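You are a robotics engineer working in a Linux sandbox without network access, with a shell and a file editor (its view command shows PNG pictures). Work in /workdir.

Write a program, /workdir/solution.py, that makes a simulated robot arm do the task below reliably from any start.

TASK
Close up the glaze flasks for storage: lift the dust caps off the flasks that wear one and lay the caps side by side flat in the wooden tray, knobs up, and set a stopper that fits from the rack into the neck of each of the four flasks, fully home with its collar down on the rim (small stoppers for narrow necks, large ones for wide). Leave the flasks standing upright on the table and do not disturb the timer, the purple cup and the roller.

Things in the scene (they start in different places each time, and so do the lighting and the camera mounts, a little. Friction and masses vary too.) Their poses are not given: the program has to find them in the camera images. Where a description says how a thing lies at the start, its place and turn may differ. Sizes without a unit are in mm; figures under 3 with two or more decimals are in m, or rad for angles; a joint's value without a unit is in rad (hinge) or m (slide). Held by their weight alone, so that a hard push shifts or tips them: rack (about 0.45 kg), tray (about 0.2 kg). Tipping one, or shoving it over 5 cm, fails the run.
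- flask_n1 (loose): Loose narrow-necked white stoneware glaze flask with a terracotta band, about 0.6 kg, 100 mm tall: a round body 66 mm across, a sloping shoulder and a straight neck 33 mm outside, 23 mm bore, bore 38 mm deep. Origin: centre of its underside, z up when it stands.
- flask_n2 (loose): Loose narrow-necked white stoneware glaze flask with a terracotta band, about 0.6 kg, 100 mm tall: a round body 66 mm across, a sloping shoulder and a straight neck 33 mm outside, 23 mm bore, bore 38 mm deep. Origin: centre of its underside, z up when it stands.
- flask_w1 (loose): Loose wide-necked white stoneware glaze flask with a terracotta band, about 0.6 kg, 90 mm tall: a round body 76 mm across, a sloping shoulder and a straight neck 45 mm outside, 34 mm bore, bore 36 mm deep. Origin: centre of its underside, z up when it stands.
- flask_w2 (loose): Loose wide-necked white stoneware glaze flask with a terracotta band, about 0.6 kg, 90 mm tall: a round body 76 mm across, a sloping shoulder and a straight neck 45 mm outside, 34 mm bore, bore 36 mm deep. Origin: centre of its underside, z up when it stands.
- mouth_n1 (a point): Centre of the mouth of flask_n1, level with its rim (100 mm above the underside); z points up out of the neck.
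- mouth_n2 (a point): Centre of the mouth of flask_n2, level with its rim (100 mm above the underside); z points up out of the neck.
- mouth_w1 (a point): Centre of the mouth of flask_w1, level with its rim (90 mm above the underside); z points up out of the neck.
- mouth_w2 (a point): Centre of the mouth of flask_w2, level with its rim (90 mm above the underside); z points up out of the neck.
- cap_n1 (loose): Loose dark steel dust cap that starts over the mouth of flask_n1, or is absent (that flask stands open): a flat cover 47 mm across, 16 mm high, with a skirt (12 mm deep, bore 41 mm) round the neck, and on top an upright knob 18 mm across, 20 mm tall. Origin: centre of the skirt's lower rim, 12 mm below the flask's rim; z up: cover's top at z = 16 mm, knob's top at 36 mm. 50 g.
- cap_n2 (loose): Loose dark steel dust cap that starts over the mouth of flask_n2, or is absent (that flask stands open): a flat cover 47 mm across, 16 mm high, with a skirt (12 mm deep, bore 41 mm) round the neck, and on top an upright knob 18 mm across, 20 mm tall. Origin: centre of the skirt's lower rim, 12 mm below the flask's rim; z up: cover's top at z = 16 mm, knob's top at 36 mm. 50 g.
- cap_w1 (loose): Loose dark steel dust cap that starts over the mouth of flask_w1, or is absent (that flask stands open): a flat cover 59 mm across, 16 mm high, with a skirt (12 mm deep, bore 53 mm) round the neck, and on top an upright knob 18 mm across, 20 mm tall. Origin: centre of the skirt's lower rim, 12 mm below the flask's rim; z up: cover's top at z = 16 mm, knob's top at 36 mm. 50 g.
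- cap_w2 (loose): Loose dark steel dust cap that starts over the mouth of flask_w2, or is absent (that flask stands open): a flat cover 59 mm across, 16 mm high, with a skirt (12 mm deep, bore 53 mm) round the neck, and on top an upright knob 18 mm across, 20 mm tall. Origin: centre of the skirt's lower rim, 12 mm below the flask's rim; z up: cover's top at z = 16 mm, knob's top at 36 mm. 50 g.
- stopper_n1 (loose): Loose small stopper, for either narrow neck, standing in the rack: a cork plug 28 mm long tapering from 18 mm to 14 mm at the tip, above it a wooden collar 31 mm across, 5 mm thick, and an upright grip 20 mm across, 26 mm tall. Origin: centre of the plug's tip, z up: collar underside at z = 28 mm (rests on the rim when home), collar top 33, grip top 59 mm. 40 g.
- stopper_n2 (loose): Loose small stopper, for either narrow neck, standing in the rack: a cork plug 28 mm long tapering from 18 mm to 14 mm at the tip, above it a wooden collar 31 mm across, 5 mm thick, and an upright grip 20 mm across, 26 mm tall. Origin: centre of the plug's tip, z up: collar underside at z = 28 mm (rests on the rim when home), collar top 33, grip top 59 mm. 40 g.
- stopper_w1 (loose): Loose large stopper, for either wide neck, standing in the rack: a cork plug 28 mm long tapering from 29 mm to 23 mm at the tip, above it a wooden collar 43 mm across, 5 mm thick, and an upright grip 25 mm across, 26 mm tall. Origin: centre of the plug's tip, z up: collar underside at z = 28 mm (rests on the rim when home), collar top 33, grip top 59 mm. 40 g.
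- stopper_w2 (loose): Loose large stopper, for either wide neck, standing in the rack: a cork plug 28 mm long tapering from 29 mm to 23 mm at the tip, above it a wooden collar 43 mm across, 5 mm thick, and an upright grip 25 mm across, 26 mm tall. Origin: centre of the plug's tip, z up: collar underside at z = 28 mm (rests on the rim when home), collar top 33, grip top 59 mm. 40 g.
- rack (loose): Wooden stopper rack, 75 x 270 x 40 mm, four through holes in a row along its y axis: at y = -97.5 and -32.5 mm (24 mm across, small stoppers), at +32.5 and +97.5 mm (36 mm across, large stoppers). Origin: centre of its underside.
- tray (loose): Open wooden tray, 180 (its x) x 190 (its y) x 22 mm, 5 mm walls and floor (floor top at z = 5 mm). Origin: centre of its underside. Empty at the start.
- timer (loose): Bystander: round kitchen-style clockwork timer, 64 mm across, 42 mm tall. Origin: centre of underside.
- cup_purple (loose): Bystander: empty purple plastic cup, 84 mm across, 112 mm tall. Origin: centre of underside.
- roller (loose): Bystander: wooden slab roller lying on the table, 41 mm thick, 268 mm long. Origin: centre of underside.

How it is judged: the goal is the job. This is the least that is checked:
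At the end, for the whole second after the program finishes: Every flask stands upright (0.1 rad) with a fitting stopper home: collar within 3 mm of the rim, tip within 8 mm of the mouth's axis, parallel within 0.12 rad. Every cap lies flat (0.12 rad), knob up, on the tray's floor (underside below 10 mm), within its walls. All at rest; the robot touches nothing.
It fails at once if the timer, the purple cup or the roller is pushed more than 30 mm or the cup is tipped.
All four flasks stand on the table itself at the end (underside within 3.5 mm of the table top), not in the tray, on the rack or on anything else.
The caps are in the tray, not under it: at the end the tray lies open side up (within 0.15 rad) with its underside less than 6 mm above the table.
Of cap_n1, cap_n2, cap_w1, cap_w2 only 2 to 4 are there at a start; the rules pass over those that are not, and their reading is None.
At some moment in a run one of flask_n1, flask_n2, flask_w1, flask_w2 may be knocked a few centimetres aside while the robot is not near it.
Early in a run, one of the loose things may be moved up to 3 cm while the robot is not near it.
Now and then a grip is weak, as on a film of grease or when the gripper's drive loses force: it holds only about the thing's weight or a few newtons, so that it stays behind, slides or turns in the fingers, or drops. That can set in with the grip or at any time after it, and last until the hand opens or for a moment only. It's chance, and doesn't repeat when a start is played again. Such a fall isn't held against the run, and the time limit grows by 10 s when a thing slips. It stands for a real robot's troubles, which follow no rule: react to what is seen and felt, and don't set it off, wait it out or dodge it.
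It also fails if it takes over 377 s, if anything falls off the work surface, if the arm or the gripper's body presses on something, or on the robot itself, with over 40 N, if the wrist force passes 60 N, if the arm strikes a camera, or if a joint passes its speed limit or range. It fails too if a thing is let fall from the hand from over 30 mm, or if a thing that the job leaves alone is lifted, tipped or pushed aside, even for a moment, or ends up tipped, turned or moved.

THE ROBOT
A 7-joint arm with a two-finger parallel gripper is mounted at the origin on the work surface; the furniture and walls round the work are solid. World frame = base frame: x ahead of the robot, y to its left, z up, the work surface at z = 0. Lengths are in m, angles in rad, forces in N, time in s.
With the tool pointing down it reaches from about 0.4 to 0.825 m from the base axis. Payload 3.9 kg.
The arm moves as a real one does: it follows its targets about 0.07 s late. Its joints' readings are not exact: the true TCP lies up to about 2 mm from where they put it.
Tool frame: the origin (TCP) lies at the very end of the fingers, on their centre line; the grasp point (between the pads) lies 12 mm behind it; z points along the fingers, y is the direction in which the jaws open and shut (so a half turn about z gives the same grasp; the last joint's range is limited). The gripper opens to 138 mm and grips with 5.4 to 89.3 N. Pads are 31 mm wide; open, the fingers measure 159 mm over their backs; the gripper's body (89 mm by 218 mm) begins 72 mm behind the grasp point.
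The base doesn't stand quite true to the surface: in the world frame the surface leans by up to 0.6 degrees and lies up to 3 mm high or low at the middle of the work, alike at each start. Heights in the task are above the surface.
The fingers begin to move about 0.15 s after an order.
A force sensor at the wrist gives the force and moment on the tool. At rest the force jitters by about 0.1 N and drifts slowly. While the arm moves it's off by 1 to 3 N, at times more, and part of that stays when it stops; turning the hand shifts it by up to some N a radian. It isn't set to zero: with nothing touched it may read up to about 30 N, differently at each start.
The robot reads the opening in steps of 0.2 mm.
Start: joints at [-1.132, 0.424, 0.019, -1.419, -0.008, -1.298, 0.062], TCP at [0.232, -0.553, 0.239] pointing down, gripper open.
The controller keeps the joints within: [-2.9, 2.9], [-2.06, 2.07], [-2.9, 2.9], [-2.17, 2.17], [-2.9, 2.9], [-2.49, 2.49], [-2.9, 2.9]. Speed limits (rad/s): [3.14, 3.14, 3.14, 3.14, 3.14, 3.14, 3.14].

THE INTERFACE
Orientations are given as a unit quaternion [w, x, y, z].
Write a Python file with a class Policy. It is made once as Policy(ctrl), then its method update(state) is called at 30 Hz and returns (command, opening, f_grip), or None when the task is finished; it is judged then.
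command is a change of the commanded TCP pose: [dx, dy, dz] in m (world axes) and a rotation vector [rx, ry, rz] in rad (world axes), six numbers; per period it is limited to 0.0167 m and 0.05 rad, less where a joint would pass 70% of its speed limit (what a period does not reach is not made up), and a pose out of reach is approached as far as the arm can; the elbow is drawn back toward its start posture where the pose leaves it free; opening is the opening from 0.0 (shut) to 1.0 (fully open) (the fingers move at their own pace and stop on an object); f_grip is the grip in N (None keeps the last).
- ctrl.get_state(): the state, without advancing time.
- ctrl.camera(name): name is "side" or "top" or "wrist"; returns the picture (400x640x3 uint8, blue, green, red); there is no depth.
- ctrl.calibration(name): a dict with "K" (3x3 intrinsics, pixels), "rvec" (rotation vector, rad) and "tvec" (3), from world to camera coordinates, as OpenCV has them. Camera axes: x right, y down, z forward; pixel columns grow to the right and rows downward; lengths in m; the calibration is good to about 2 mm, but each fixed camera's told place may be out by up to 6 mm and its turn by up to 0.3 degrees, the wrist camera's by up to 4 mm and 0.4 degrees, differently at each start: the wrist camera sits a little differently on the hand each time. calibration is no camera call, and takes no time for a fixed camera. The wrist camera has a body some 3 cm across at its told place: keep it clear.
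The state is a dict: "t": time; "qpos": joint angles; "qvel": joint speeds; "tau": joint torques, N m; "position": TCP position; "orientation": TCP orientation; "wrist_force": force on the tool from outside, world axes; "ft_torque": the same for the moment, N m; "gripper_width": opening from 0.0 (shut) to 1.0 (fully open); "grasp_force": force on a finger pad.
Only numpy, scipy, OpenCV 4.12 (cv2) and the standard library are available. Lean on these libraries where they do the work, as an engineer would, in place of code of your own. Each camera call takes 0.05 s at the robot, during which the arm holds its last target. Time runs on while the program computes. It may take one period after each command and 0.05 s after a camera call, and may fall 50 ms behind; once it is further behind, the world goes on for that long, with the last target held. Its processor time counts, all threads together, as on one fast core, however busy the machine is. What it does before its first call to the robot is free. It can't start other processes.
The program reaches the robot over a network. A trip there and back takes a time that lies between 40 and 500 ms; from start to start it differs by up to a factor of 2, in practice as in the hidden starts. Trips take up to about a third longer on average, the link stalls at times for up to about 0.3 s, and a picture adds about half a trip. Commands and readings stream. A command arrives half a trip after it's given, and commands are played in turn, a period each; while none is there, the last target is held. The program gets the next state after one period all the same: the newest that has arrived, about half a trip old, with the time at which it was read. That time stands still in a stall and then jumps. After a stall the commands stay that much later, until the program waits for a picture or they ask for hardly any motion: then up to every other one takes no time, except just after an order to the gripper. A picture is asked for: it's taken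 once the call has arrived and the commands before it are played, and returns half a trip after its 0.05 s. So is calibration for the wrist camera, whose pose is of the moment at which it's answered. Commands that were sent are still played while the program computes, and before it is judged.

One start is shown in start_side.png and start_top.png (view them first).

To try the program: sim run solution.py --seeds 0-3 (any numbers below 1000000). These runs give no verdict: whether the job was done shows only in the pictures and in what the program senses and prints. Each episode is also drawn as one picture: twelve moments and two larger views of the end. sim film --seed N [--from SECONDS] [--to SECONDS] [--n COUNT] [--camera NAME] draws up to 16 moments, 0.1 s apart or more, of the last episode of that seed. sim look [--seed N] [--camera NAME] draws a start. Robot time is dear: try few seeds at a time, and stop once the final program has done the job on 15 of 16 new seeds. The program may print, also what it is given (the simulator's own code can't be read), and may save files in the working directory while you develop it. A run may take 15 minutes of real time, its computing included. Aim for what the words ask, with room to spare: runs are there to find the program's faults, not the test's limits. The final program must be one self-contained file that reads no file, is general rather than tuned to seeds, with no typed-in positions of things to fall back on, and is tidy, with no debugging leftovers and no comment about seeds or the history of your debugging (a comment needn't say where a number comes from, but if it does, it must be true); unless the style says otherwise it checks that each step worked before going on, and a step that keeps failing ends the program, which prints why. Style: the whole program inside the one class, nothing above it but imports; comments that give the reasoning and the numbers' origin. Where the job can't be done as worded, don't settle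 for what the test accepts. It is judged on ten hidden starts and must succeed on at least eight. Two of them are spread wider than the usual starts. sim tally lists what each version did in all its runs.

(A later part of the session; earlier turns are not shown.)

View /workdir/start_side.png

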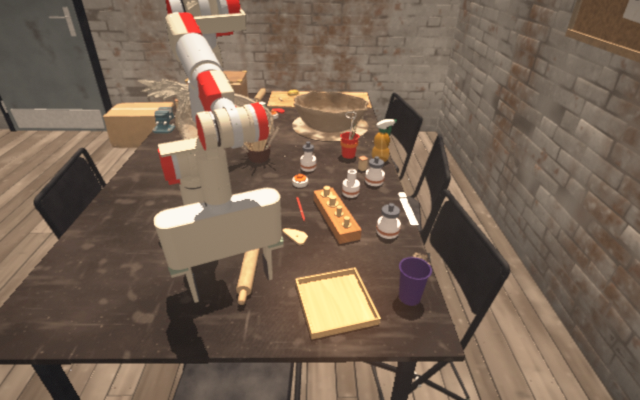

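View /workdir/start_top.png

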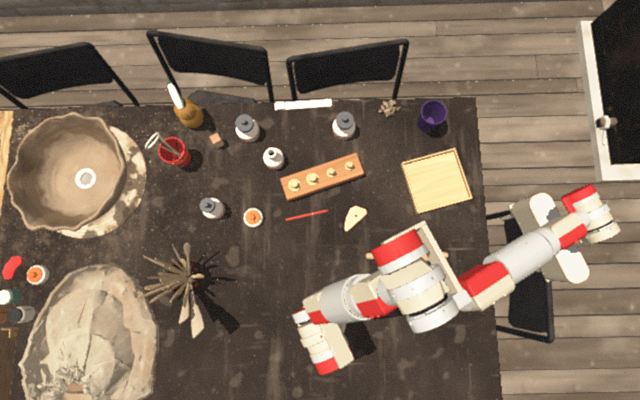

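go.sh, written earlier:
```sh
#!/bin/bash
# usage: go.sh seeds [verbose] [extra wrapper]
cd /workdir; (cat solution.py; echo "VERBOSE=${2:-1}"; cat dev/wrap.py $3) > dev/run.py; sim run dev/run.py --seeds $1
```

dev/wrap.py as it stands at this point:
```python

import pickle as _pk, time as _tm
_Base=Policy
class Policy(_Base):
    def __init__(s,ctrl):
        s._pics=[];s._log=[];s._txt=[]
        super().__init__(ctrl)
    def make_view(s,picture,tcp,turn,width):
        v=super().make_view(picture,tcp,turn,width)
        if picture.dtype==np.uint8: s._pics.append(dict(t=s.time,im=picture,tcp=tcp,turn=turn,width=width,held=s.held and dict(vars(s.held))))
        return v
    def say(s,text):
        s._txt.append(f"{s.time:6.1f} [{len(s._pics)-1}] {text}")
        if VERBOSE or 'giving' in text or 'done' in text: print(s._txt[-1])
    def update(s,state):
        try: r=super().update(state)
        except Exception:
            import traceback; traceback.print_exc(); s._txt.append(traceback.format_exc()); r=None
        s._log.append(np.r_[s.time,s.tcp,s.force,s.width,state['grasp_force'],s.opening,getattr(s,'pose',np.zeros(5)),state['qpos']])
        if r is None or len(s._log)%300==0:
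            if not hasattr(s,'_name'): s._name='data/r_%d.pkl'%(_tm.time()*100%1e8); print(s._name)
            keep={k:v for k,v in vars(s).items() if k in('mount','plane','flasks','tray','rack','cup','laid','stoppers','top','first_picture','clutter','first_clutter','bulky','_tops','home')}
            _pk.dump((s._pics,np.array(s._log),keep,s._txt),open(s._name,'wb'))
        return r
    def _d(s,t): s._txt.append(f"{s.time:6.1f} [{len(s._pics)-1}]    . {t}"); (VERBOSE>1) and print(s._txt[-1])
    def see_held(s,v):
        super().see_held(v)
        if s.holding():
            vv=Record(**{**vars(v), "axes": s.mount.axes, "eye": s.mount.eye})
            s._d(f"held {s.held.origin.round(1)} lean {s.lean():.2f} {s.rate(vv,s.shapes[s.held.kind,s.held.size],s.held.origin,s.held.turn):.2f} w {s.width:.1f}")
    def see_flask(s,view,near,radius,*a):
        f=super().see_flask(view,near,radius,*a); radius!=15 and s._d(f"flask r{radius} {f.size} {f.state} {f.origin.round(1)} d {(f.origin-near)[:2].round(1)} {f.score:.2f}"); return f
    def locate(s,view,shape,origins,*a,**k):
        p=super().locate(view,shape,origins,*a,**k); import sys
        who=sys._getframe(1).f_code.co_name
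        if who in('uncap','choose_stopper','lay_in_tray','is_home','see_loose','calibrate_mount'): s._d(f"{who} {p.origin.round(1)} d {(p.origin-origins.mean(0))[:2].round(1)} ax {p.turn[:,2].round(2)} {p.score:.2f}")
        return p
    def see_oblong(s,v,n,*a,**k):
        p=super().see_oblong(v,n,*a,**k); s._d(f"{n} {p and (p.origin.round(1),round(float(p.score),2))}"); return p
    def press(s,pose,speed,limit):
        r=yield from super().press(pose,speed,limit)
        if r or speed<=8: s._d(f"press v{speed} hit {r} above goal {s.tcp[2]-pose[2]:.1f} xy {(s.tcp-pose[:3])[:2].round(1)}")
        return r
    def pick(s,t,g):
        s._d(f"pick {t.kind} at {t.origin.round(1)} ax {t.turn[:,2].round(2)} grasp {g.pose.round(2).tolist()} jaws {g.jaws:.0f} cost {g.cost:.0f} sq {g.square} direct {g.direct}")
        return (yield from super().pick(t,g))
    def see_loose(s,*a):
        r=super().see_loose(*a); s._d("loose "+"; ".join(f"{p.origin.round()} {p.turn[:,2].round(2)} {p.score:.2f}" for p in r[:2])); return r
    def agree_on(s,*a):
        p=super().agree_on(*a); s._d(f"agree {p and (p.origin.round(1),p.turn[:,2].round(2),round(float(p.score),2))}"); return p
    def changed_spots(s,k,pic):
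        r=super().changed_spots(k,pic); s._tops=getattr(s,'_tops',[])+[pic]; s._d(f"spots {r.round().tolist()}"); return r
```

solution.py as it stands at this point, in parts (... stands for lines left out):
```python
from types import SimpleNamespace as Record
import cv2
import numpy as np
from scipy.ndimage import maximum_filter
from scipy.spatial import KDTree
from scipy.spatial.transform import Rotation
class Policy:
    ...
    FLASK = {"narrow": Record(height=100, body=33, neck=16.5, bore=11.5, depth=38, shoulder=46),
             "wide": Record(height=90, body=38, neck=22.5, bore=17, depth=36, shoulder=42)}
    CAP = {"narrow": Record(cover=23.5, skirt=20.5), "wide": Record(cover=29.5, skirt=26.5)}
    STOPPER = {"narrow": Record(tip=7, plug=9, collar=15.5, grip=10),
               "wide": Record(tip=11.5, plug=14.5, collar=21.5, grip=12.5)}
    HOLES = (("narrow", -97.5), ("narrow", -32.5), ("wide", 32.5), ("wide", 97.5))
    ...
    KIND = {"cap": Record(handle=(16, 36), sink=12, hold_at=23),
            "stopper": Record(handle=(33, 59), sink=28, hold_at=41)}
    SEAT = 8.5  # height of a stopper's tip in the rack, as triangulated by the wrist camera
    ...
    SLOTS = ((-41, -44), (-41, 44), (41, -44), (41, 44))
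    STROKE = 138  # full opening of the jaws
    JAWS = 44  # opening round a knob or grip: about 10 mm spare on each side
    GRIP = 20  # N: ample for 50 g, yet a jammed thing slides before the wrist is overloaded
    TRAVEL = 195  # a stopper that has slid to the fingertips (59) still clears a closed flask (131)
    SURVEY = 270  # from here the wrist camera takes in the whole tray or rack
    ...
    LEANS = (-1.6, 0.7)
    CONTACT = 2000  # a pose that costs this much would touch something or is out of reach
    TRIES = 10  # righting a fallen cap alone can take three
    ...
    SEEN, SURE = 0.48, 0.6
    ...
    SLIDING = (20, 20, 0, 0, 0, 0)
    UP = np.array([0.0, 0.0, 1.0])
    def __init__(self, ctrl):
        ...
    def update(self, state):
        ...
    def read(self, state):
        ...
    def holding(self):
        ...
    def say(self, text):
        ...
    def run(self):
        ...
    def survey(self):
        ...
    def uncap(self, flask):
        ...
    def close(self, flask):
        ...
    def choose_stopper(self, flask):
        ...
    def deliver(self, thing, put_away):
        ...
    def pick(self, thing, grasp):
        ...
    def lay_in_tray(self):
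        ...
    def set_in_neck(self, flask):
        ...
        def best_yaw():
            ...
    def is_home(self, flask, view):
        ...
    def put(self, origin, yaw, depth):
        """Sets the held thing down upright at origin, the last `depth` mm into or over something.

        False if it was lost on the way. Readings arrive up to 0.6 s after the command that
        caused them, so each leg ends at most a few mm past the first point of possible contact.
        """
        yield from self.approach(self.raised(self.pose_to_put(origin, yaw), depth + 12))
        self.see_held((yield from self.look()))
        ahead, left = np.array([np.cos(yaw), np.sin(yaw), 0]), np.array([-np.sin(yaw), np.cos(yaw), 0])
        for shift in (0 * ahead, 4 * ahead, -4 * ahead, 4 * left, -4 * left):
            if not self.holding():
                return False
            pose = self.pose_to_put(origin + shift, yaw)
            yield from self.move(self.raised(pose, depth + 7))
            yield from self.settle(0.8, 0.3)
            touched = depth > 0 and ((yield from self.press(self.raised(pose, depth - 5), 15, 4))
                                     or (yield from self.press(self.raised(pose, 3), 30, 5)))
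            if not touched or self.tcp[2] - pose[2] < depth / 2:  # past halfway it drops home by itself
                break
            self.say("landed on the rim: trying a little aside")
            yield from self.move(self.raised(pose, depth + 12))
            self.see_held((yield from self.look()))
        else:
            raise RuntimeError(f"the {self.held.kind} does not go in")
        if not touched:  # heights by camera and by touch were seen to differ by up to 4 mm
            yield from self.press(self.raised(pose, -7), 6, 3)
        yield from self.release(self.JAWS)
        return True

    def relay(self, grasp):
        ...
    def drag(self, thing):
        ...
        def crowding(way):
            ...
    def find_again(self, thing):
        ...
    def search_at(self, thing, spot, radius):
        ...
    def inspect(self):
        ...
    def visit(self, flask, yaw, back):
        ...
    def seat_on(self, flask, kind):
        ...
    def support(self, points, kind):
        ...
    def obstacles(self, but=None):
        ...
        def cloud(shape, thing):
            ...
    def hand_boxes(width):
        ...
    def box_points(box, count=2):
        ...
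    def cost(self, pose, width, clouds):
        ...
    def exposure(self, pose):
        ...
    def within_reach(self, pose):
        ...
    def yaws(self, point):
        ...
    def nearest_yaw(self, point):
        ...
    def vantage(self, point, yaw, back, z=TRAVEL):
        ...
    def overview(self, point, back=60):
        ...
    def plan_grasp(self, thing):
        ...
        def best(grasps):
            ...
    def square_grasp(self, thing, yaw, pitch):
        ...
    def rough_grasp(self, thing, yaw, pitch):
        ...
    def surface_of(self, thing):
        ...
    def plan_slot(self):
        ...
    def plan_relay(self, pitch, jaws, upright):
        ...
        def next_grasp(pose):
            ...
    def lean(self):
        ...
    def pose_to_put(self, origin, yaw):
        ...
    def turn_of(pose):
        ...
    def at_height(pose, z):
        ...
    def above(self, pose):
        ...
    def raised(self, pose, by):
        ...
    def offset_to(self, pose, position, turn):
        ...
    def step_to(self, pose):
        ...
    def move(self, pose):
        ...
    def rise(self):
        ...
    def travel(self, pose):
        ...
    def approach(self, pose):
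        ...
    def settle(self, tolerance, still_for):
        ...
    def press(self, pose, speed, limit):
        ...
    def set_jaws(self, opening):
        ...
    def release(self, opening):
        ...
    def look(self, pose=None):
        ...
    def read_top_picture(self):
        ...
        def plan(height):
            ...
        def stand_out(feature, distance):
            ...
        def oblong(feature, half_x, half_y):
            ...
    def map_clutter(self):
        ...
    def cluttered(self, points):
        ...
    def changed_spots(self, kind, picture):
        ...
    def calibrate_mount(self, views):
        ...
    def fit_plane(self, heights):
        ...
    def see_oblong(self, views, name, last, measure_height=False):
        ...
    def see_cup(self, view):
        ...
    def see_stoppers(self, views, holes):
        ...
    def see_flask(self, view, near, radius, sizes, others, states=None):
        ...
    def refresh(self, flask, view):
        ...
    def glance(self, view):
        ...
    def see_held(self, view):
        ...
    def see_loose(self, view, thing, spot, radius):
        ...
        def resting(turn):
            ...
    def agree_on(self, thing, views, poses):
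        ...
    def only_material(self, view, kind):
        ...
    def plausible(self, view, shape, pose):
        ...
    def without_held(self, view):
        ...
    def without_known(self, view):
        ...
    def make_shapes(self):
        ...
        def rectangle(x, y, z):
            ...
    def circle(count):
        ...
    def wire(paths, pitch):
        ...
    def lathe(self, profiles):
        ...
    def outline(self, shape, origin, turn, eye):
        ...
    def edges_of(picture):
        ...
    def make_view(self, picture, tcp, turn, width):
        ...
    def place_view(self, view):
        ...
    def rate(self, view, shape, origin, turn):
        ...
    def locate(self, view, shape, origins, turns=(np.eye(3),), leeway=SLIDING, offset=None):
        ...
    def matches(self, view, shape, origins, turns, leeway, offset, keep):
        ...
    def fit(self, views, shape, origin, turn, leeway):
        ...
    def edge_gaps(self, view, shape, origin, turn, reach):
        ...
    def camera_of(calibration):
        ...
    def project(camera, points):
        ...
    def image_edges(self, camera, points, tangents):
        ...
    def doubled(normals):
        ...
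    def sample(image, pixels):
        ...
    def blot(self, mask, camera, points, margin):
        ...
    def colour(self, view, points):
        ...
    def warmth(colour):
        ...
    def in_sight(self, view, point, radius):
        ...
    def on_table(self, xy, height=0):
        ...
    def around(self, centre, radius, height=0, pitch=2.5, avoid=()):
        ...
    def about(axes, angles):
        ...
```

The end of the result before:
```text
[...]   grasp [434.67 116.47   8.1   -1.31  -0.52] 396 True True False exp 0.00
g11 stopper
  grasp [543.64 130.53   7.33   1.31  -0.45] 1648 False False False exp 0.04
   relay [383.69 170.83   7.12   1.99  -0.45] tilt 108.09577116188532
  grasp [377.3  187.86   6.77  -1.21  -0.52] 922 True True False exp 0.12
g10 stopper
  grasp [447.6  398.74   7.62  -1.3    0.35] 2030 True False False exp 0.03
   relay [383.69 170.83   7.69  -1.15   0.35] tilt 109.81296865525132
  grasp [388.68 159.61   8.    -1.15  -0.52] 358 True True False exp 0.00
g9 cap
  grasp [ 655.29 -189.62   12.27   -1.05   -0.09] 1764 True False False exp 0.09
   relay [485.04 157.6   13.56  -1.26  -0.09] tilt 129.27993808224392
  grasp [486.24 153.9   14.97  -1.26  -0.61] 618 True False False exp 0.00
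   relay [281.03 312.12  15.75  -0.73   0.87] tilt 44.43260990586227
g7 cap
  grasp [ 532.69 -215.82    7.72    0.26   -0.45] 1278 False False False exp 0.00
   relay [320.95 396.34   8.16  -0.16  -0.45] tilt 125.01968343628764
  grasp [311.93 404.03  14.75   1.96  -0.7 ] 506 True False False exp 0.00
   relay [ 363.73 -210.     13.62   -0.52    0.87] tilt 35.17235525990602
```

```bash
cd /workdir && python3 - <<'E'
s=open('solution.py').read()
a='''        if not touched:  # heights by camera and by touch were seen to differ by up to 4 mm
            yield from self.press(self.raised(pose, -7), 6, 3)'''
assert a in s
s=s.replace(a,'''        if not touched:  # heights by camera and by touch differ by up to 6 mm, so the touch decides
            yield from self.press(self.raised(pose, -8), 6, 3)''')
open('solution.py','w').write(s)
import re,ast
t=ast.parse(s); print([type(n).__name__ for n in t.body])
for n in t.body[-1].body:
    names=[n.name] if isinstance(n,ast.FunctionDef) else [x.id for tg in getattr(n,'targets',[]) for x in ast.walk(tg) if isinstance(x,ast.Name)]
    for k in names:
        if not re.search(r'self\.'+k+r'\b',s): print('unused',k)
print(max(map(len,s.splitlines())),[i+1 for i,l in enumerate(s.splitlines()) if len(l)>120], len(s.splitlines()))
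print(re.findall(r'.*(?:seed|debug|TODO|open\().*',s))
E
python3 -m pyflakes solution.py 2>&1 | head; sed -n '/def pick/,/def lay_in_tray/p;/def relay/,/def drag/p;/def plan_relay/,/def lean/p' solution.py
```

```text
['ImportFrom', 'Import', 'Import', 'ImportFrom', 'ImportFrom', 'ImportFrom', 'ClassDef']
unused SLIDING
unused __init__
unused update
120 [] 1370
[]
    def pick(self, thing, grasp):
        """Grasps and lifts a thing; True if it hangs securely in the hand."""
        pose, self.opening, self.last_held_at = grasp.pose, grasp.jaws, thing.origin
        plain = pose[4] == 0 and thing.turn[2, 2] == 1
        # Where the hand may touch something it feels its way down, from above all in the way.
        yield from self.approach(self.raised(pose, 130 if self.exposure(pose) else 50 if grasp.blocked else 35))
        yield from self.settle(1.5, 0.25)
        speed = 8 if grasp.blocked else 50 if plain and not self.exposure(pose) else 12
        if (yield from self.press(pose, speed, 6)) and self.tcp[2] > pose[2] + 4:
            self.bumped.append(pose)
            self.say("the hand met something on the way down")
            return False
        if self.pose is pose:
            yield from self.settle(1, 0.15)
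        yield from self.set_jaws(0)
        turn = self.turn_of(pose)
        self.held = Record(kind=thing.kind, size=thing.size, turn=turn.T @ thing.turn,
                           origin=turn.T @ (thing.origin - self.pose[:3]))
        gripped = self.held.origin
        yield from self.rise()
        # The grips measure 0 to 0.5 mm under their size; the plugs differ from them by 2 mm or more.
        if not plain and thing.kind == "stopper" and abs(self.width - 2 * self.STOPPER[thing.size].grip + 0.2) > 1.3:
            grasp.direct = False
        if not grasp.direct:
            return self.holding()
        self.see_held((yield from self.look()))
        slipping = self.held.origin[2] - gripped[2] > 5 or self.pad_force < self.GRIP / 4
        # Once only: a thing gripped 2 mm off centre looks as if it had slid, and would again.
        if self.holding() and plain and slipping and not self.regrasped:
            self.say("the grip is slipping: putting the thing back to take it anew")
            self.regrasped = True
            yield from self.put(thing.origin, pose[3], self.KIND[thing.kind].sink)
            return False
        return self.holding()

    def lay_in_tray(self):
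    def relay(self, grasp):
        """Lays down, in the open, a fallen thing that cannot go to its place as it is held.

        A cap held across its skirt is turned as far toward upright as the hand can: being
        much wider than its weight is high, it tips onto its skirt by itself from about 1 rad.
        What stays on its side is laid where the next grasp has room to tilt.
        """
        lean, righting = self.lean(), []
        if self.held.kind == "cap" and grasp.square:
            pitches = [np.clip(0.6 * np.sign(lean) - lean, -limit, limit) for limit in (0.87, 0.7)]
            righting = [pitch for pitch in pitches if abs(lean + pitch) < 1]
        for pitch in righting + [grasp.pose[4]]:
            pose = self.plan_relay(pitch, grasp.jaws, pitch in righting)
            if pose is not None:
                break
        else:
            raise RuntimeError("no free place on the table to turn a fallen thing")
        yield from self.approach(self.raised(pose, 18))
        yield from self.settle(2, 0.2)
        yield from self.press(self.raised(pose, -1), 12, 3)
        yield from self.release(max(grasp.jaws, self.width + 16))

    def drag(self, thing):
    def plan_relay(self, pitch, jaws, upright):
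        """A pose with this pitch that sets the held thing on bare table, or None if there is no room."""
        def next_grasp(pose):
            if upright:
                return np.r_[pose[:4], 0]
            # Facing away from the handle and tilted toward it gives the lean that LEANS allows most of.
            axis = self.turn_of(pose) @ self.held.turn[:, 2]
            return np.r_[pose[:3] + 20 * axis * (1, 1, 0), np.arctan2(-axis[1], -axis[0]), -0.55]

        hanging = -(self.surface_of(self.held) @ self.turn_of(np.r_[0, 0, 0, 0, pitch])[2]).min()
        height = max(hanging, 15.5 * abs(np.sin(pitch)) + 4)  # or else a fingertip's corner is lowest
        clouds = self.obstacles()
        everything = np.vstack(clouds)[:, :2]
        options = []
        for radius in range(420, 700, 30):
            for azimuth in np.radians(np.arange(-54, 55, 3)):
                spot = self.on_table(radius * np.array([np.cos(azimuth), np.sin(azimuth)]), height)
                room = np.linalg.norm(everything - spot[:2], axis=1).min()
                if room > 40 and self.support(spot[None], self.held.kind)[0] == 0:
                    cost = (5000 * self.cluttered(self.around(spot, 70, pitch=8)) + 4 * max(80 - room, 0)
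                            + 0.2 * np.linalg.norm(spot - self.tcp))
                    poses = [np.r_[spot, azimuth + turn, pitch] for turn in np.radians(range(-120, 121, 30))]
                    options += [(cost, pose) for pose in poses
                                if cost < 1000 and self.within_reach(pose) and not self.exposure(pose)]
        options = [(cost + self.cost(pose, jaws, clouds), pose)
                   for cost, pose in sorted(options, key=lambda option: option[0])[:150]]
        options = [(cost + self.cost(next_grasp(pose), jaws, clouds) / 2, pose)
                   for cost, pose in options if cost < self.CONTACT]
        return min(options, key=lambda option: option[0])[1] if options else None

    def lean(self):
```

```bash
cd /workdir && python3 - <<'E'
s=open('solution.py').read()
a='''as the hand can: being
        much wider than its weight is high, it tips onto its skirt by itself from about 1 rad.
'''
assert a in s
s=s.replace(a,'''as the hand can: its weight
        sits so low that it tips onto its skirt by itself from about 1 rad.
''')
open('solution.py','w').write(s)
E
md5sum solution.py; time sim run solution.py --seeds 200-207
```

```text
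9acb0d966f864719e47597d0e315e298  solution.py
seed 200: ran (170.47 s, 3.83 s of it while the program computed)
  peaks (forces smoothed over 0.04 s; joint_speed as a share of its limit): {'wrist_N': 11.19, 'joint_speed': 0.59}
  printed:
      22.6 s  flasks: wide open, narrow capped, narrow capped, wide open
      45.6 s  a narrow cap is in its place
      67.5 s  a narrow cap is in its place
      93.1 s  a wide stopper is in its place
     116.9 s  a wide stopper is in its place
     139.8 s  a narrow stopper is in its place
     162.5 s  a narrow stopper is in its place
     169.0 s  done: 2 caps lie in the tray and all four flasks are stoppered
seed 201: ran (222.49 s, 4.42 s of it while the program computed)
  peaks (forces smoothed over 0.04 s; joint_speed as a share of its limit): {'wrist_N': 15.2, 'joint_speed': 0.4}
  printed:
      23.5 s  flasks: wide open, narrow capped, narrow capped, wide capped
      45.4 s  a narrow cap is in its place
      75.0 s  a narrow cap is in its place
      97.7 s  a wide cap is in its place
     124.7 s  a wide stopper is in its place
     154.0 s  a wide stopper is in its place
     181.2 s  a narrow stopper is in its place
     208.6 s  a narrow stopper is in its place
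     221.1 s  done: 3 caps lie in the tray and all four flasks are stoppered
seed 202: ran (237.83 s, 4.77 s of it while the program computed)
  peaks (forces smoothed over 0.04 s; joint_speed as a share of its limit): {'wrist_N': 19.7, 'joint_speed': 0.4}
  printed:
      19.0 s  flasks: narrow capped, wide capped, narrow capped, wide capped
      43.9 s  a narrow cap is in its place
      69.9 s  a wide cap is in its place
      74.4 s  a narrow flask has been moved
      98.2 s  a narrow cap is in its place
     120.1 s  a wide cap is in its place
     152.3 s  a wide stopper is in its place
     179.5 s  a wide stopper is in its place
     204.9 s  a narrow stopper is in its place
     228.9 s  a narrow stopper is in its place
     236.3 s  done: 4 caps lie in the tray and all four flasks are stoppered
seed 203: ran (332.26 s, 28.24 s of it while the program computed)
  peaks (forces smoothed over 0.04 s; joint_speed as a share of its limit): {'wrist_N': 14.96, 'joint_speed': 0.37}
  printed:
      17.6 s  flasks: narrow open, narrow open, wide capped, wide capped
      42.5 s  a wide cap is in its place
      69.0 s  a wide cap is in its place
      81.9 s  the wide stopper is not yet in its place: looking for it
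      87.8 s  found it, tilted by 0 degrees
     112.7 s  the wide stopper is not yet in its place: looking for it
     118.9 s  found it, tilted by 0 degrees
     139.9 s  the wide stopper is not yet in its place: looking for it
     145.4 s  found it, tilted by 0 degrees
     165.5 s  the wide stopper is not yet in its place: looking for it
     171.6 s  found it, tilted by 0 degrees
     192.5 s  the wide stopper is not yet in its place: looking for it
     197.5 s  found it, tilted by 0 degrees
     217.8 s  the wide stopper is not yet in its place: looking for it
     224.1 s  found it, tilted by 0 degrees
     244.7 s  the wide stopper is not yet in its place: looking for it
     251.0 s  found it, tilted by 0 degrees
     271.8 s  the wide stopper is not yet in its place: looking for it
     277.5 s  found it, tilted by 0 degrees
     298.0 s  the wide stopper is not yet in its place: looking for it
     304.2 s  found it, tilted by 0 degrees
     324.5 s  the wide stopper is not yet in its place: looking for it
     329.8 s  found it, tilted by 0 degrees
     329.8 s  giving up: a wide stopper was not placed in 10 tries
seed 204: ran (31.83 s, 2.92 s of it while the program computed)
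  peaks (forces smoothed over 0.04 s; joint_speed as a share of its limit): {'wrist_N': 10.16, 'joint_speed': 0.34}
  printed:
      30.4 s  giving up: found only 3 of the four flasks
seed 205: ran (220.81 s, 6.31 s of it while the program computed)
  peaks (forces smoothed over 0.04 s; joint_speed as a share of its limit): {'wrist_N': 12.42, 'joint_speed': 0.51}
  printed:
      27.3 s  flasks: narrow capped, wide capped, narrow open, wide capped
      50.0 s  a narrow cap is in its place
      73.4 s  a wide cap is in its place
      95.5 s  a wide cap is in its place
     109.7 s  the wide stopper is not yet in its place: looking for it
     115.7 s  found it, tilted by 0 degrees
     137.7 s  a wide stopper is in its place
     162.7 s  a wide stopper is in its place
     185.3 s  a narrow stopper is in its place
     208.6 s  a narrow stopper is in its place
     219.4 s  done: 3 caps lie in the tray and all four flasks are stoppered
seed 206: ran (217.77 s, 4.53 s of it while the program computed)
  peaks (forces smoothed over 0.04 s; joint_speed as a share of its limit): {'wrist_N': 12.87, 'joint_speed': 0.37}
  printed:
      25.4 s  flasks: wide capped, narrow open, narrow capped, wide capped
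      51.8 s  a wide cap is in its place
      74.9 s  a narrow cap is in its place
      78.3 s  a wide flask has been moved
      99.0 s  a wide cap is in its place
     131.4 s  a wide stopper is in its place
     157.1 s  a wide stopper is in its place
     180.7 s  a narrow stopper is in its place
     204.9 s  a narrow stopper is in its place
     216.3 s  done: 3 caps lie in the tray and all four flasks are stoppered
seed 207: ran (135.72 s, 18.87 s of it while the program computed)
  peaks (forces smoothed over 0.04 s; joint_speed as a share of its limit): {'wrist_N': 10.24, 'joint_speed': 0.49}
  printed:
      26.5 s  flasks: wide open, wide capped, narrow open, narrow capped
      37.6 s  the wide cap is not yet in its place: looking for it
      43.2 s  found it, tilted by 0 degrees
      51.2 s  the wide cap is not yet in its place: looking for it
     134.3 s  giving up: cannot find the fallen wide cap
seed 200 drawn, picture: /workdir/pics/film_35_200.png
seed 201 drawn, picture: /workdir/pics/film_35_201.png
seed 202 drawn, picture: /workdir/pics/film_35_202.png
seed 203 drawn, picture: /workdir/pics/film_35_203.png
seed 204 drawn, picture: /workdir/pics/film_35_204.png
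seed 205 drawn, picture: /workdir/pics/film_35_205.png
seed 206 drawn, picture: /workdir/pics/film_35_206.png
seed 207 drawn, picture: /workdir/pics/film_35_207.png
8 run

real	12m36.915s
user	0m0.026s
sys	0m0.004s
```

```bash
cd /workdir && sim film --seed 203 --from 72 --to 114 --n 16 --camera wrist; sim film --seed 207 --from 28 --to 58 --n 16 --camera wrist; sim film --seed 205 --from 100 --to 125 --n 12 --camera wrist
```

View /workdir/pics/film_35_204.png

View /workdir/pics/film_35_207.png

```text
picture: /workdir/pics/part_9_203.png
picture: /workdir/pics/part_10_207.png
picture: /workdir/pics/part_11_205.png
```

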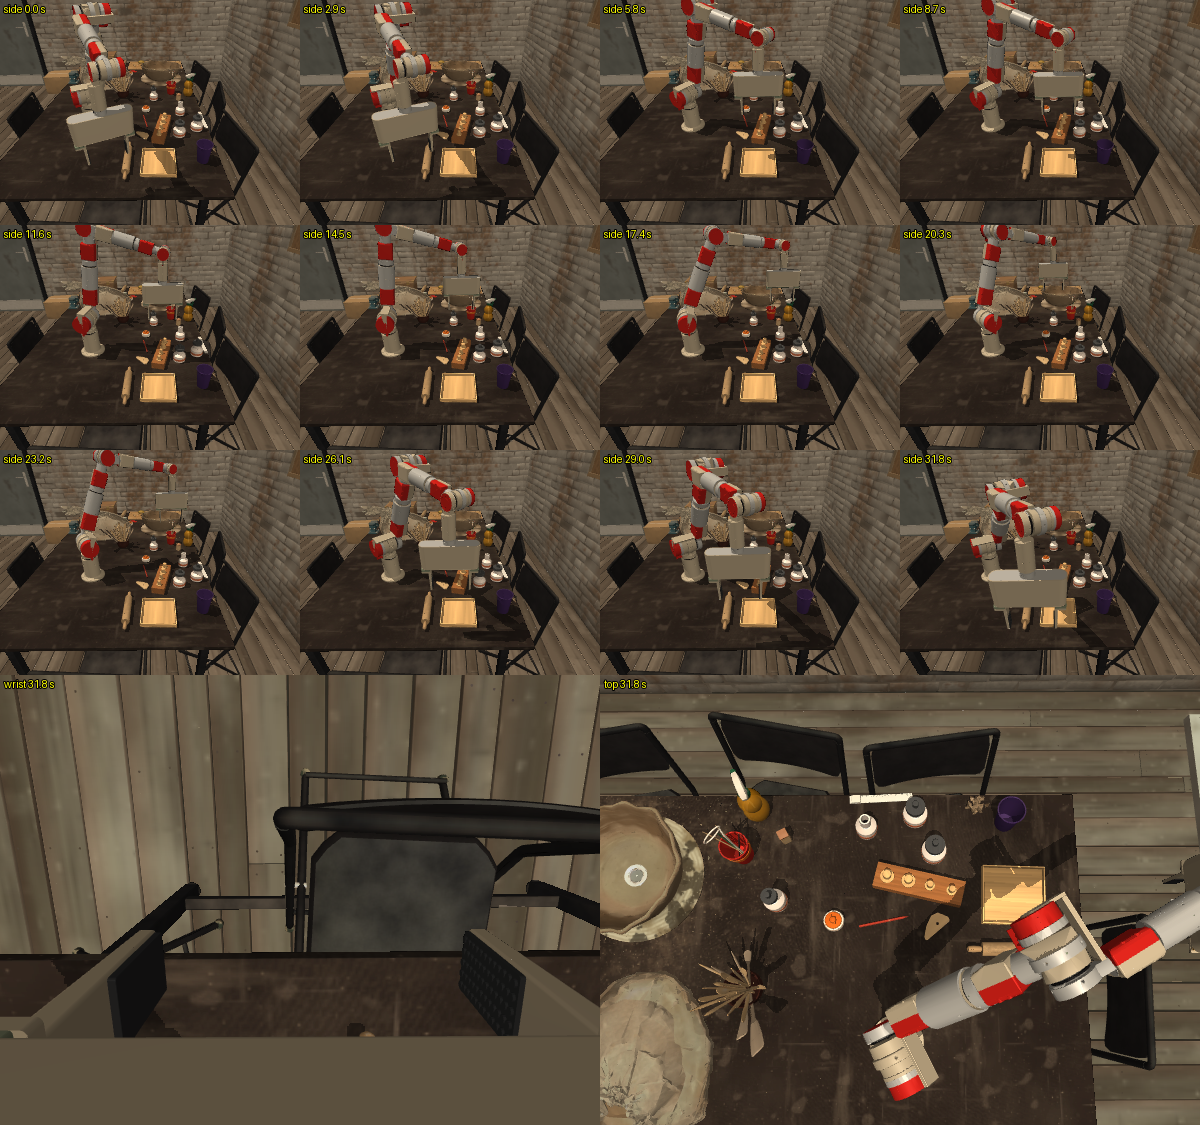

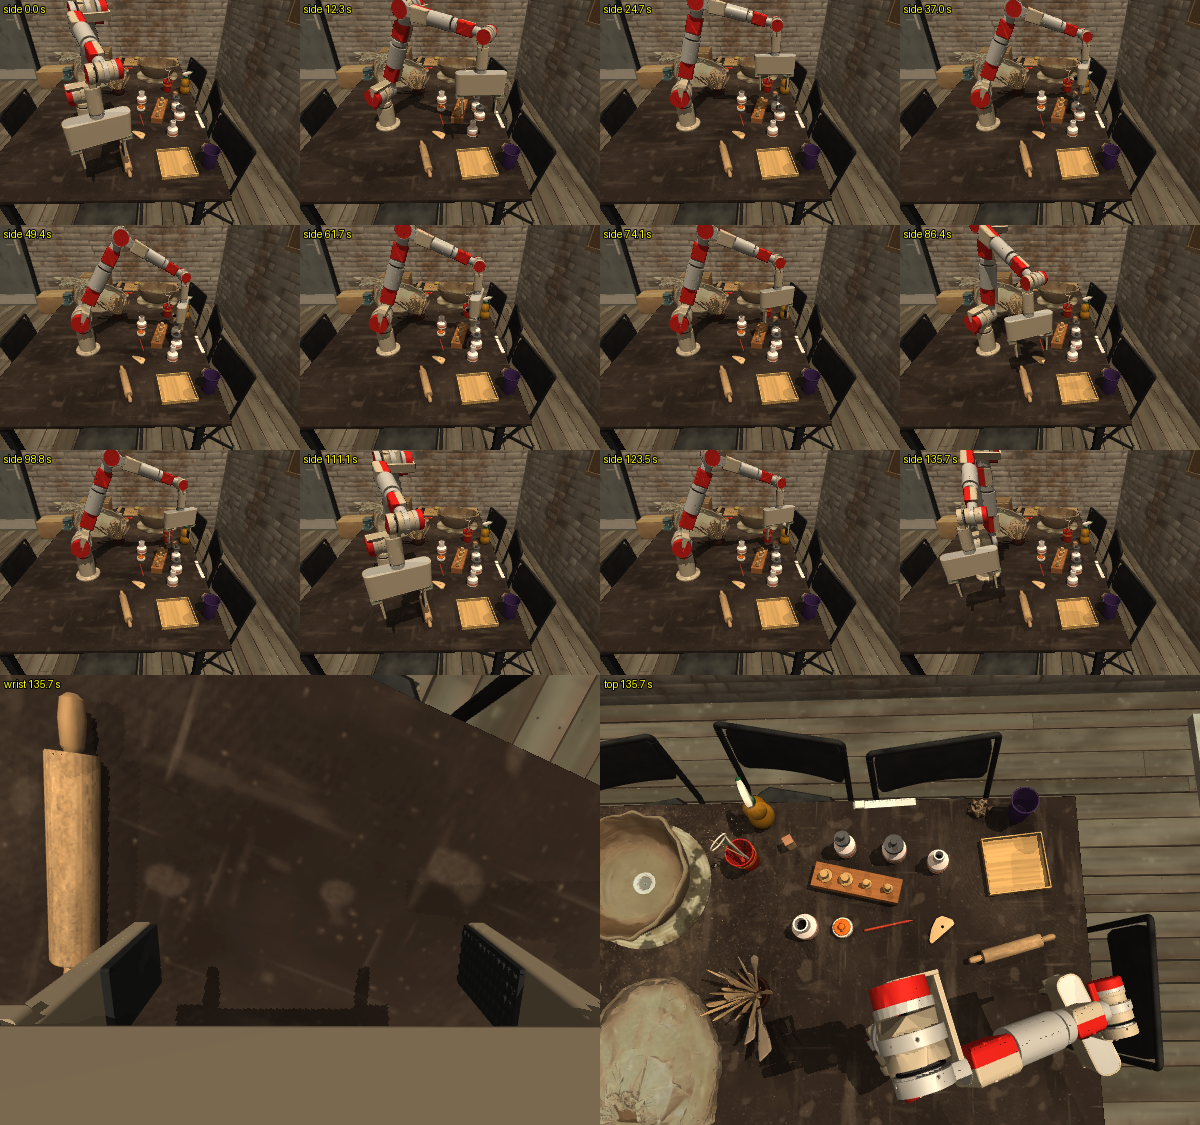

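View /workdir/pics/part_10_207.png

View /workdir/pics/part_9_203.png

View /workdir/pics/part_11_205.png

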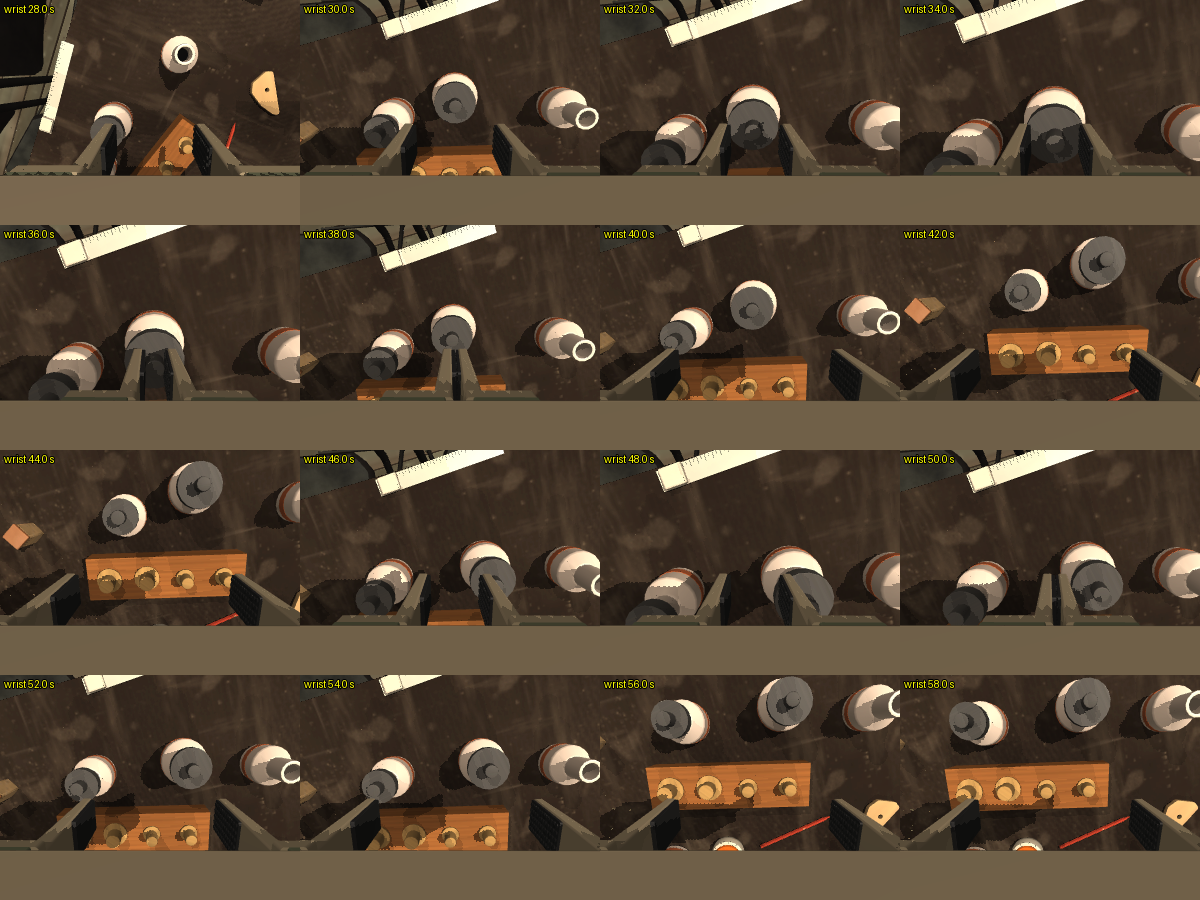

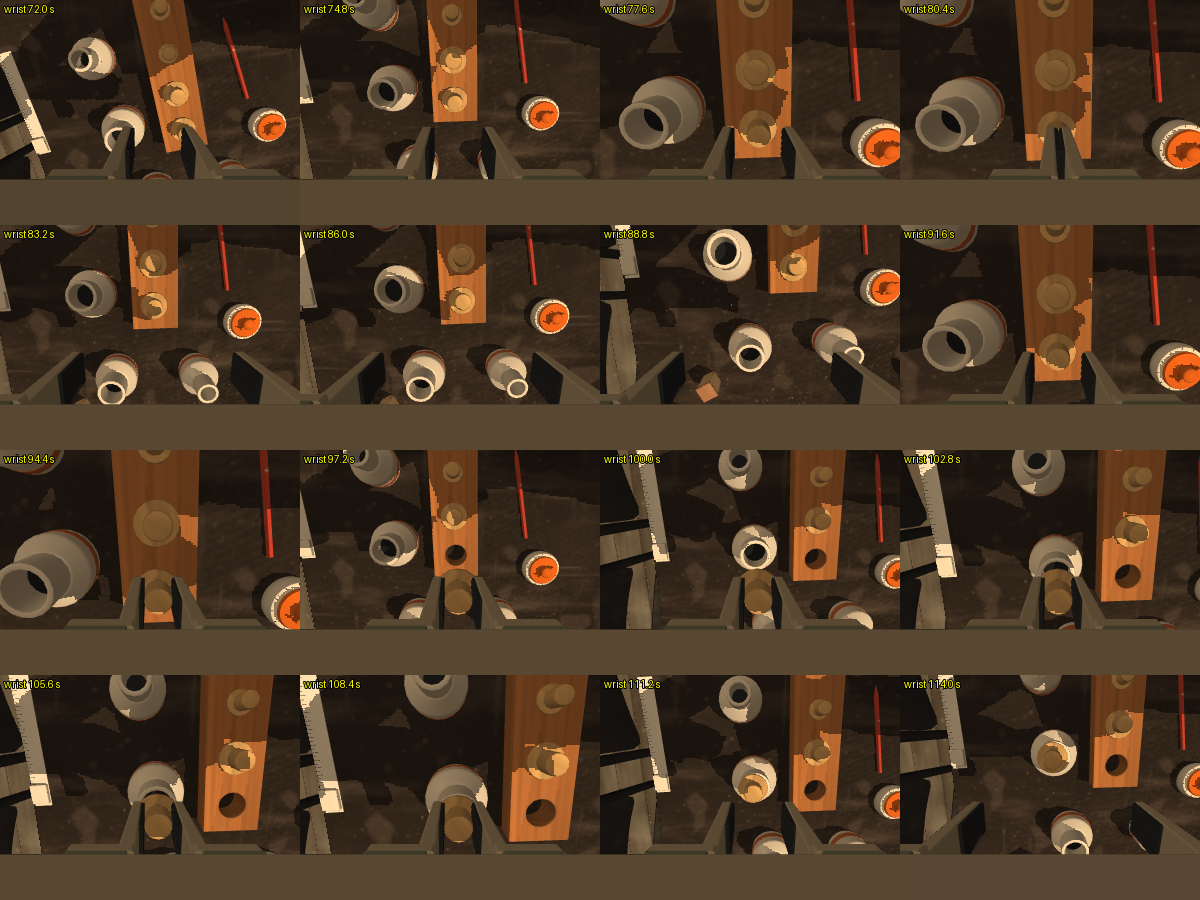

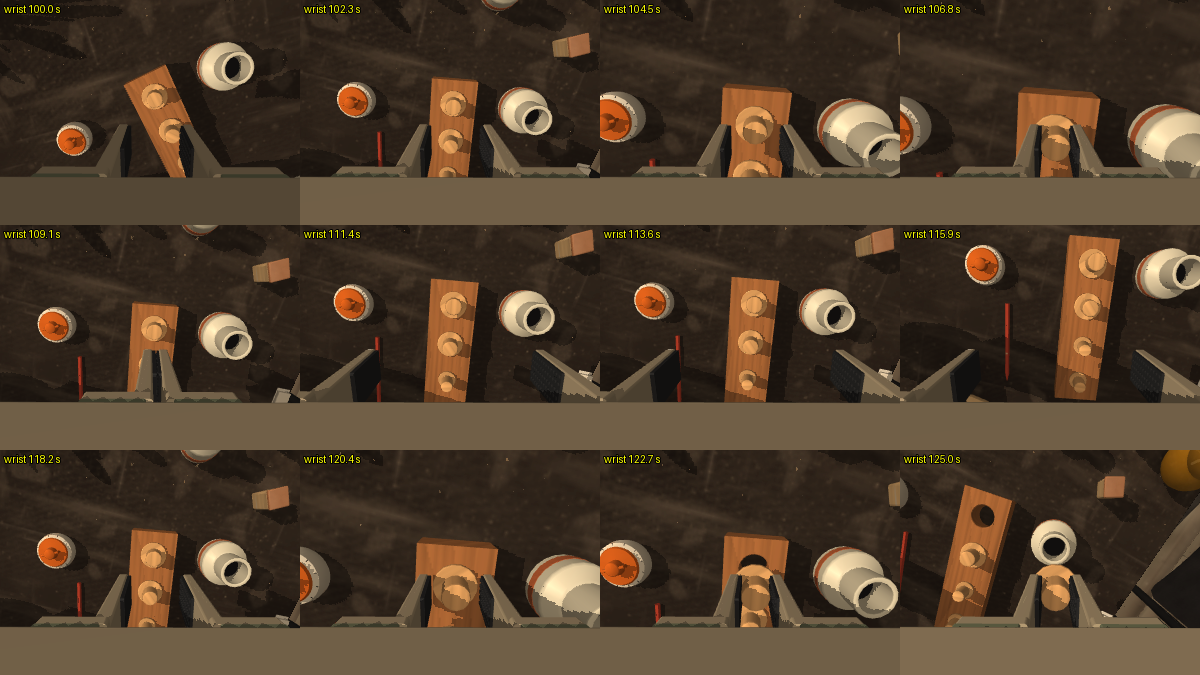

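```bash
cd /workdir && cat > dev/stop.py <<'E'

_S=Policy
class Policy(_S):
    def close(s,flask):
        yield from super().close(flask)
        raise RuntimeError("dev stop")
    def find_again(s,t):
        if s.time>85: raise RuntimeError("dev stop")
        return (yield from super().find_again(t))
E
sed -i "s/'first_clutter',/'first_clutter','_spots',/" dev/wrap.py; cat >> dev/wrap.py <<'E'
    def read_top_picture(s):
        s._spots=super().read_top_picture(); return s._spots
E
dev/go.sh 203,204 2 dev/stop.py
```

```text
seed 203: ran (95.06 s, 2.47 s of it while the program computed)
  peaks (forces smoothed over 0.04 s; joint_speed as a share of its limit): {'wrist_N': 16.45, 'joint_speed': 0.3}
  printed:
    data/r_22260629.pkl
      14.6 [2]    . calibrate_mount [-1.7 -0.8  3.2] d [-1.7 -0.8] ax [0. 0. 1.] 0.95
      14.6 [2]    . tray (array([ 475.2, -357.5,   -2. ]), 0.96)
      14.6 [2]    . rack (array([469.9,  39.2,  -2.4]), 0.99)
      14.6 [2]    . flask r45 narrow open [591.3  -7.   -2.3] d [ 2.9 -8.4] 0.84
      14.6 [2]    . flask r45 narrow open [386.7 262.3  -2.4] d [ 4.1 -9.9] 0.84
      14.6 [2]    . flask r45 wide capped [570.2 119.7  -2.3] d [-28.6 -12.4] 0.82
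      14.6 [2]    . flask r45 wide capped [535.4 269.   -2.4] d [ 3.8 -8.5] 0.82
      14.6 [2] flasks: narrow open, narrow open, wide capped, wide capped
      18.8 [3]    . flask r10 wide capped [569.5 119.2  -3.1] d [-0.7 -0.6] 0.83
      18.8 [3]    . uncap [569.5 119.4  74.9] d [0.  0.2] ax [0. 0. 1.] 0.76
      18.8 [3]    . pick cap at [569.5 119.4  74.9] ax [0. 0. 1.] grasp [569.54, 119.4, 97.93, -1.57, 0.0] jaws 44 cost 95 sq True direct True
      25.4 [4]    . held [-0.8 -0.2 23.1] lean 0.00 0.71 w 17.2
      29.1 [5]    . tray (array([ 473. , -356.8,   -2. ]), 0.98)
      32.3 [6]    . held [-0.8 -0.2 23.1] lean 0.00 0.86 w 17.2
      37.4 [6]    . press v6 hit True above goal 9.0 xy [ 0.2 -0.1]
      41.5 [7]    . lay_in_tray [ 423.6 -323.8    3. ] d [ 0.1 -1.2] ax [0. 0. 1.] 0.83
      41.5 [7] a wide cap is in its place
      46.2 [8]    . flask r10 wide capped [536.  270.   -3.1] d [0.6 1. ] 0.81
      46.2 [8]    . uncap [536.1 270.1  74.9] d [0.2 0.1] ax [0. 0. 1.] 0.72
      46.2 [8]    . pick cap at [536.1 270.1  74.9] ax [0. 0. 1.] grasp [536.13, 270.07, 97.92, -1.83, 0.0] jaws 44 cost 89 sq True direct True
      52.4 [9]    . held [-1.7 -0.3 23. ] lean 0.00 0.76 w 17.4
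      57.8 [10]    . tray (array([ 473.3, -357.8,   -2. ]), 0.99)
      60.7 [11]    . held [-1.6 -0.1 23. ] lean 0.00 0.86 w 17.4
      64.2 [11]    . press v6 hit True above goal 8.0 xy [0. 0.]
      68.1 [12]    . lay_in_tray [ 522.5 -393.3    2.6] d [-0.1 -1.2] ax [0. 0. 1.] 0.79
      68.1 [12] a wide cap is in its place
      73.4 [13]    . choose_stopper [466.3 136.7   5.9] d [0.1 0.4] ax [0. 0. 1.] 0.69
      73.4 [13]    . pick stopper at [466.3 136.7   5.9] ax [0. 0. 1.] grasp [466.35, 136.71, 46.85, -1.57, 0.0] jaws 44 cost 97 sq True direct True
      80.8 [14]    . held [-2.1 -0.  41. ] lean 0.00 0.74 w 24.5
      82.8 [15]    . flask r10 wide open [569.6 118.3  -3.1] d [ 0.1 -0.8] 0.83
      84.6 [16]    . held [-2.3 -0.  41. ] lean 0.00 0.74 w 24.5
      89.4 [16]    . press v6 hit True above goal 4.1 xy [-0.  0.]
      93.6 [17]    . flask r10 wide open [569.7 118.4  -3.1] d [0.1 0.1] 0.70
      93.6 [17]    . is_home [570.8 116.7  58.9] d [ 1.1 -1.7] ax [0. 0. 1.] 0.69
      93.6 [17] the wide stopper is not yet in its place: looking for it
      93.6 [17] giving up: dev stop
seed 204: ran (31.87 s, 2.24 s of it while the program computed)
  peaks (forces smoothed over 0.04 s; joint_speed as a share of its limit): {'wrist_N': 9.7, 'joint_speed': 0.34}
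  printed:
      14.2 [2]    . calibrate_mount [-1.2 -2.4  0.6] d [-1.2 -2.4] ax [0. 0. 1.] 0.96
      14.2 [2]    . tray (array([ 430.8, -353.8,   -2.5]), 0.98)
      14.2 [2]    . rack (array([462.1, -66.7,   3.1]), 0.95)
    data/r_22261209.pkl
      17.1 [3]    . flask r45 wide capped [600.4 127.2   5.3] d [-2.   2.4] 0.65
      17.1 [3]    . flask r45 wide capped [ 565.6 -112.2    1.9] d [-2.6  3.7] 0.82
      20.9 [4]    . flask r45 narrow capped [412.7 365.5   8.3] d [-2.7  7.8] 0.86
      20.9 [4]    . flask r45 narrow capped [670.9 -51.6   2.9] d [-14.    9.1] 0.44
      20.9 [4]    . flask r45 narrow open [797.8 139.5   5.7] d [-40.2  14.3] 0.33
      20.9 [4]    . flask r45 narrow capped [ 374.3 -137.     1.2] d [ 24.3 -18.2] 0.25
      20.9 [4]    . flask r45 narrow open [782.3 137.4   5.7] d [32.2 27.6] 0.31
      20.9 [4]    . flask r45 narrow capped [796.4 191.1   6.4] d [44.  11.5] 0.22
      28.3 [5]    . flask r45 narrow capped [ 375.8 -590.7   -5.2] d [ 22.3 -16.6] 0.29
      30.4 [6]    . flask r45 narrow open [ 330.6 -749.2   -7.5] d [ -6.2 -15.9] 0.29
      30.4 [6] giving up: found only 3 of the four flasks
seed 203 drawn, picture: /workdir/pics/film_37_203.png
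seed 204 drawn, picture: /workdir/pics/film_37_204.png
2 run
```

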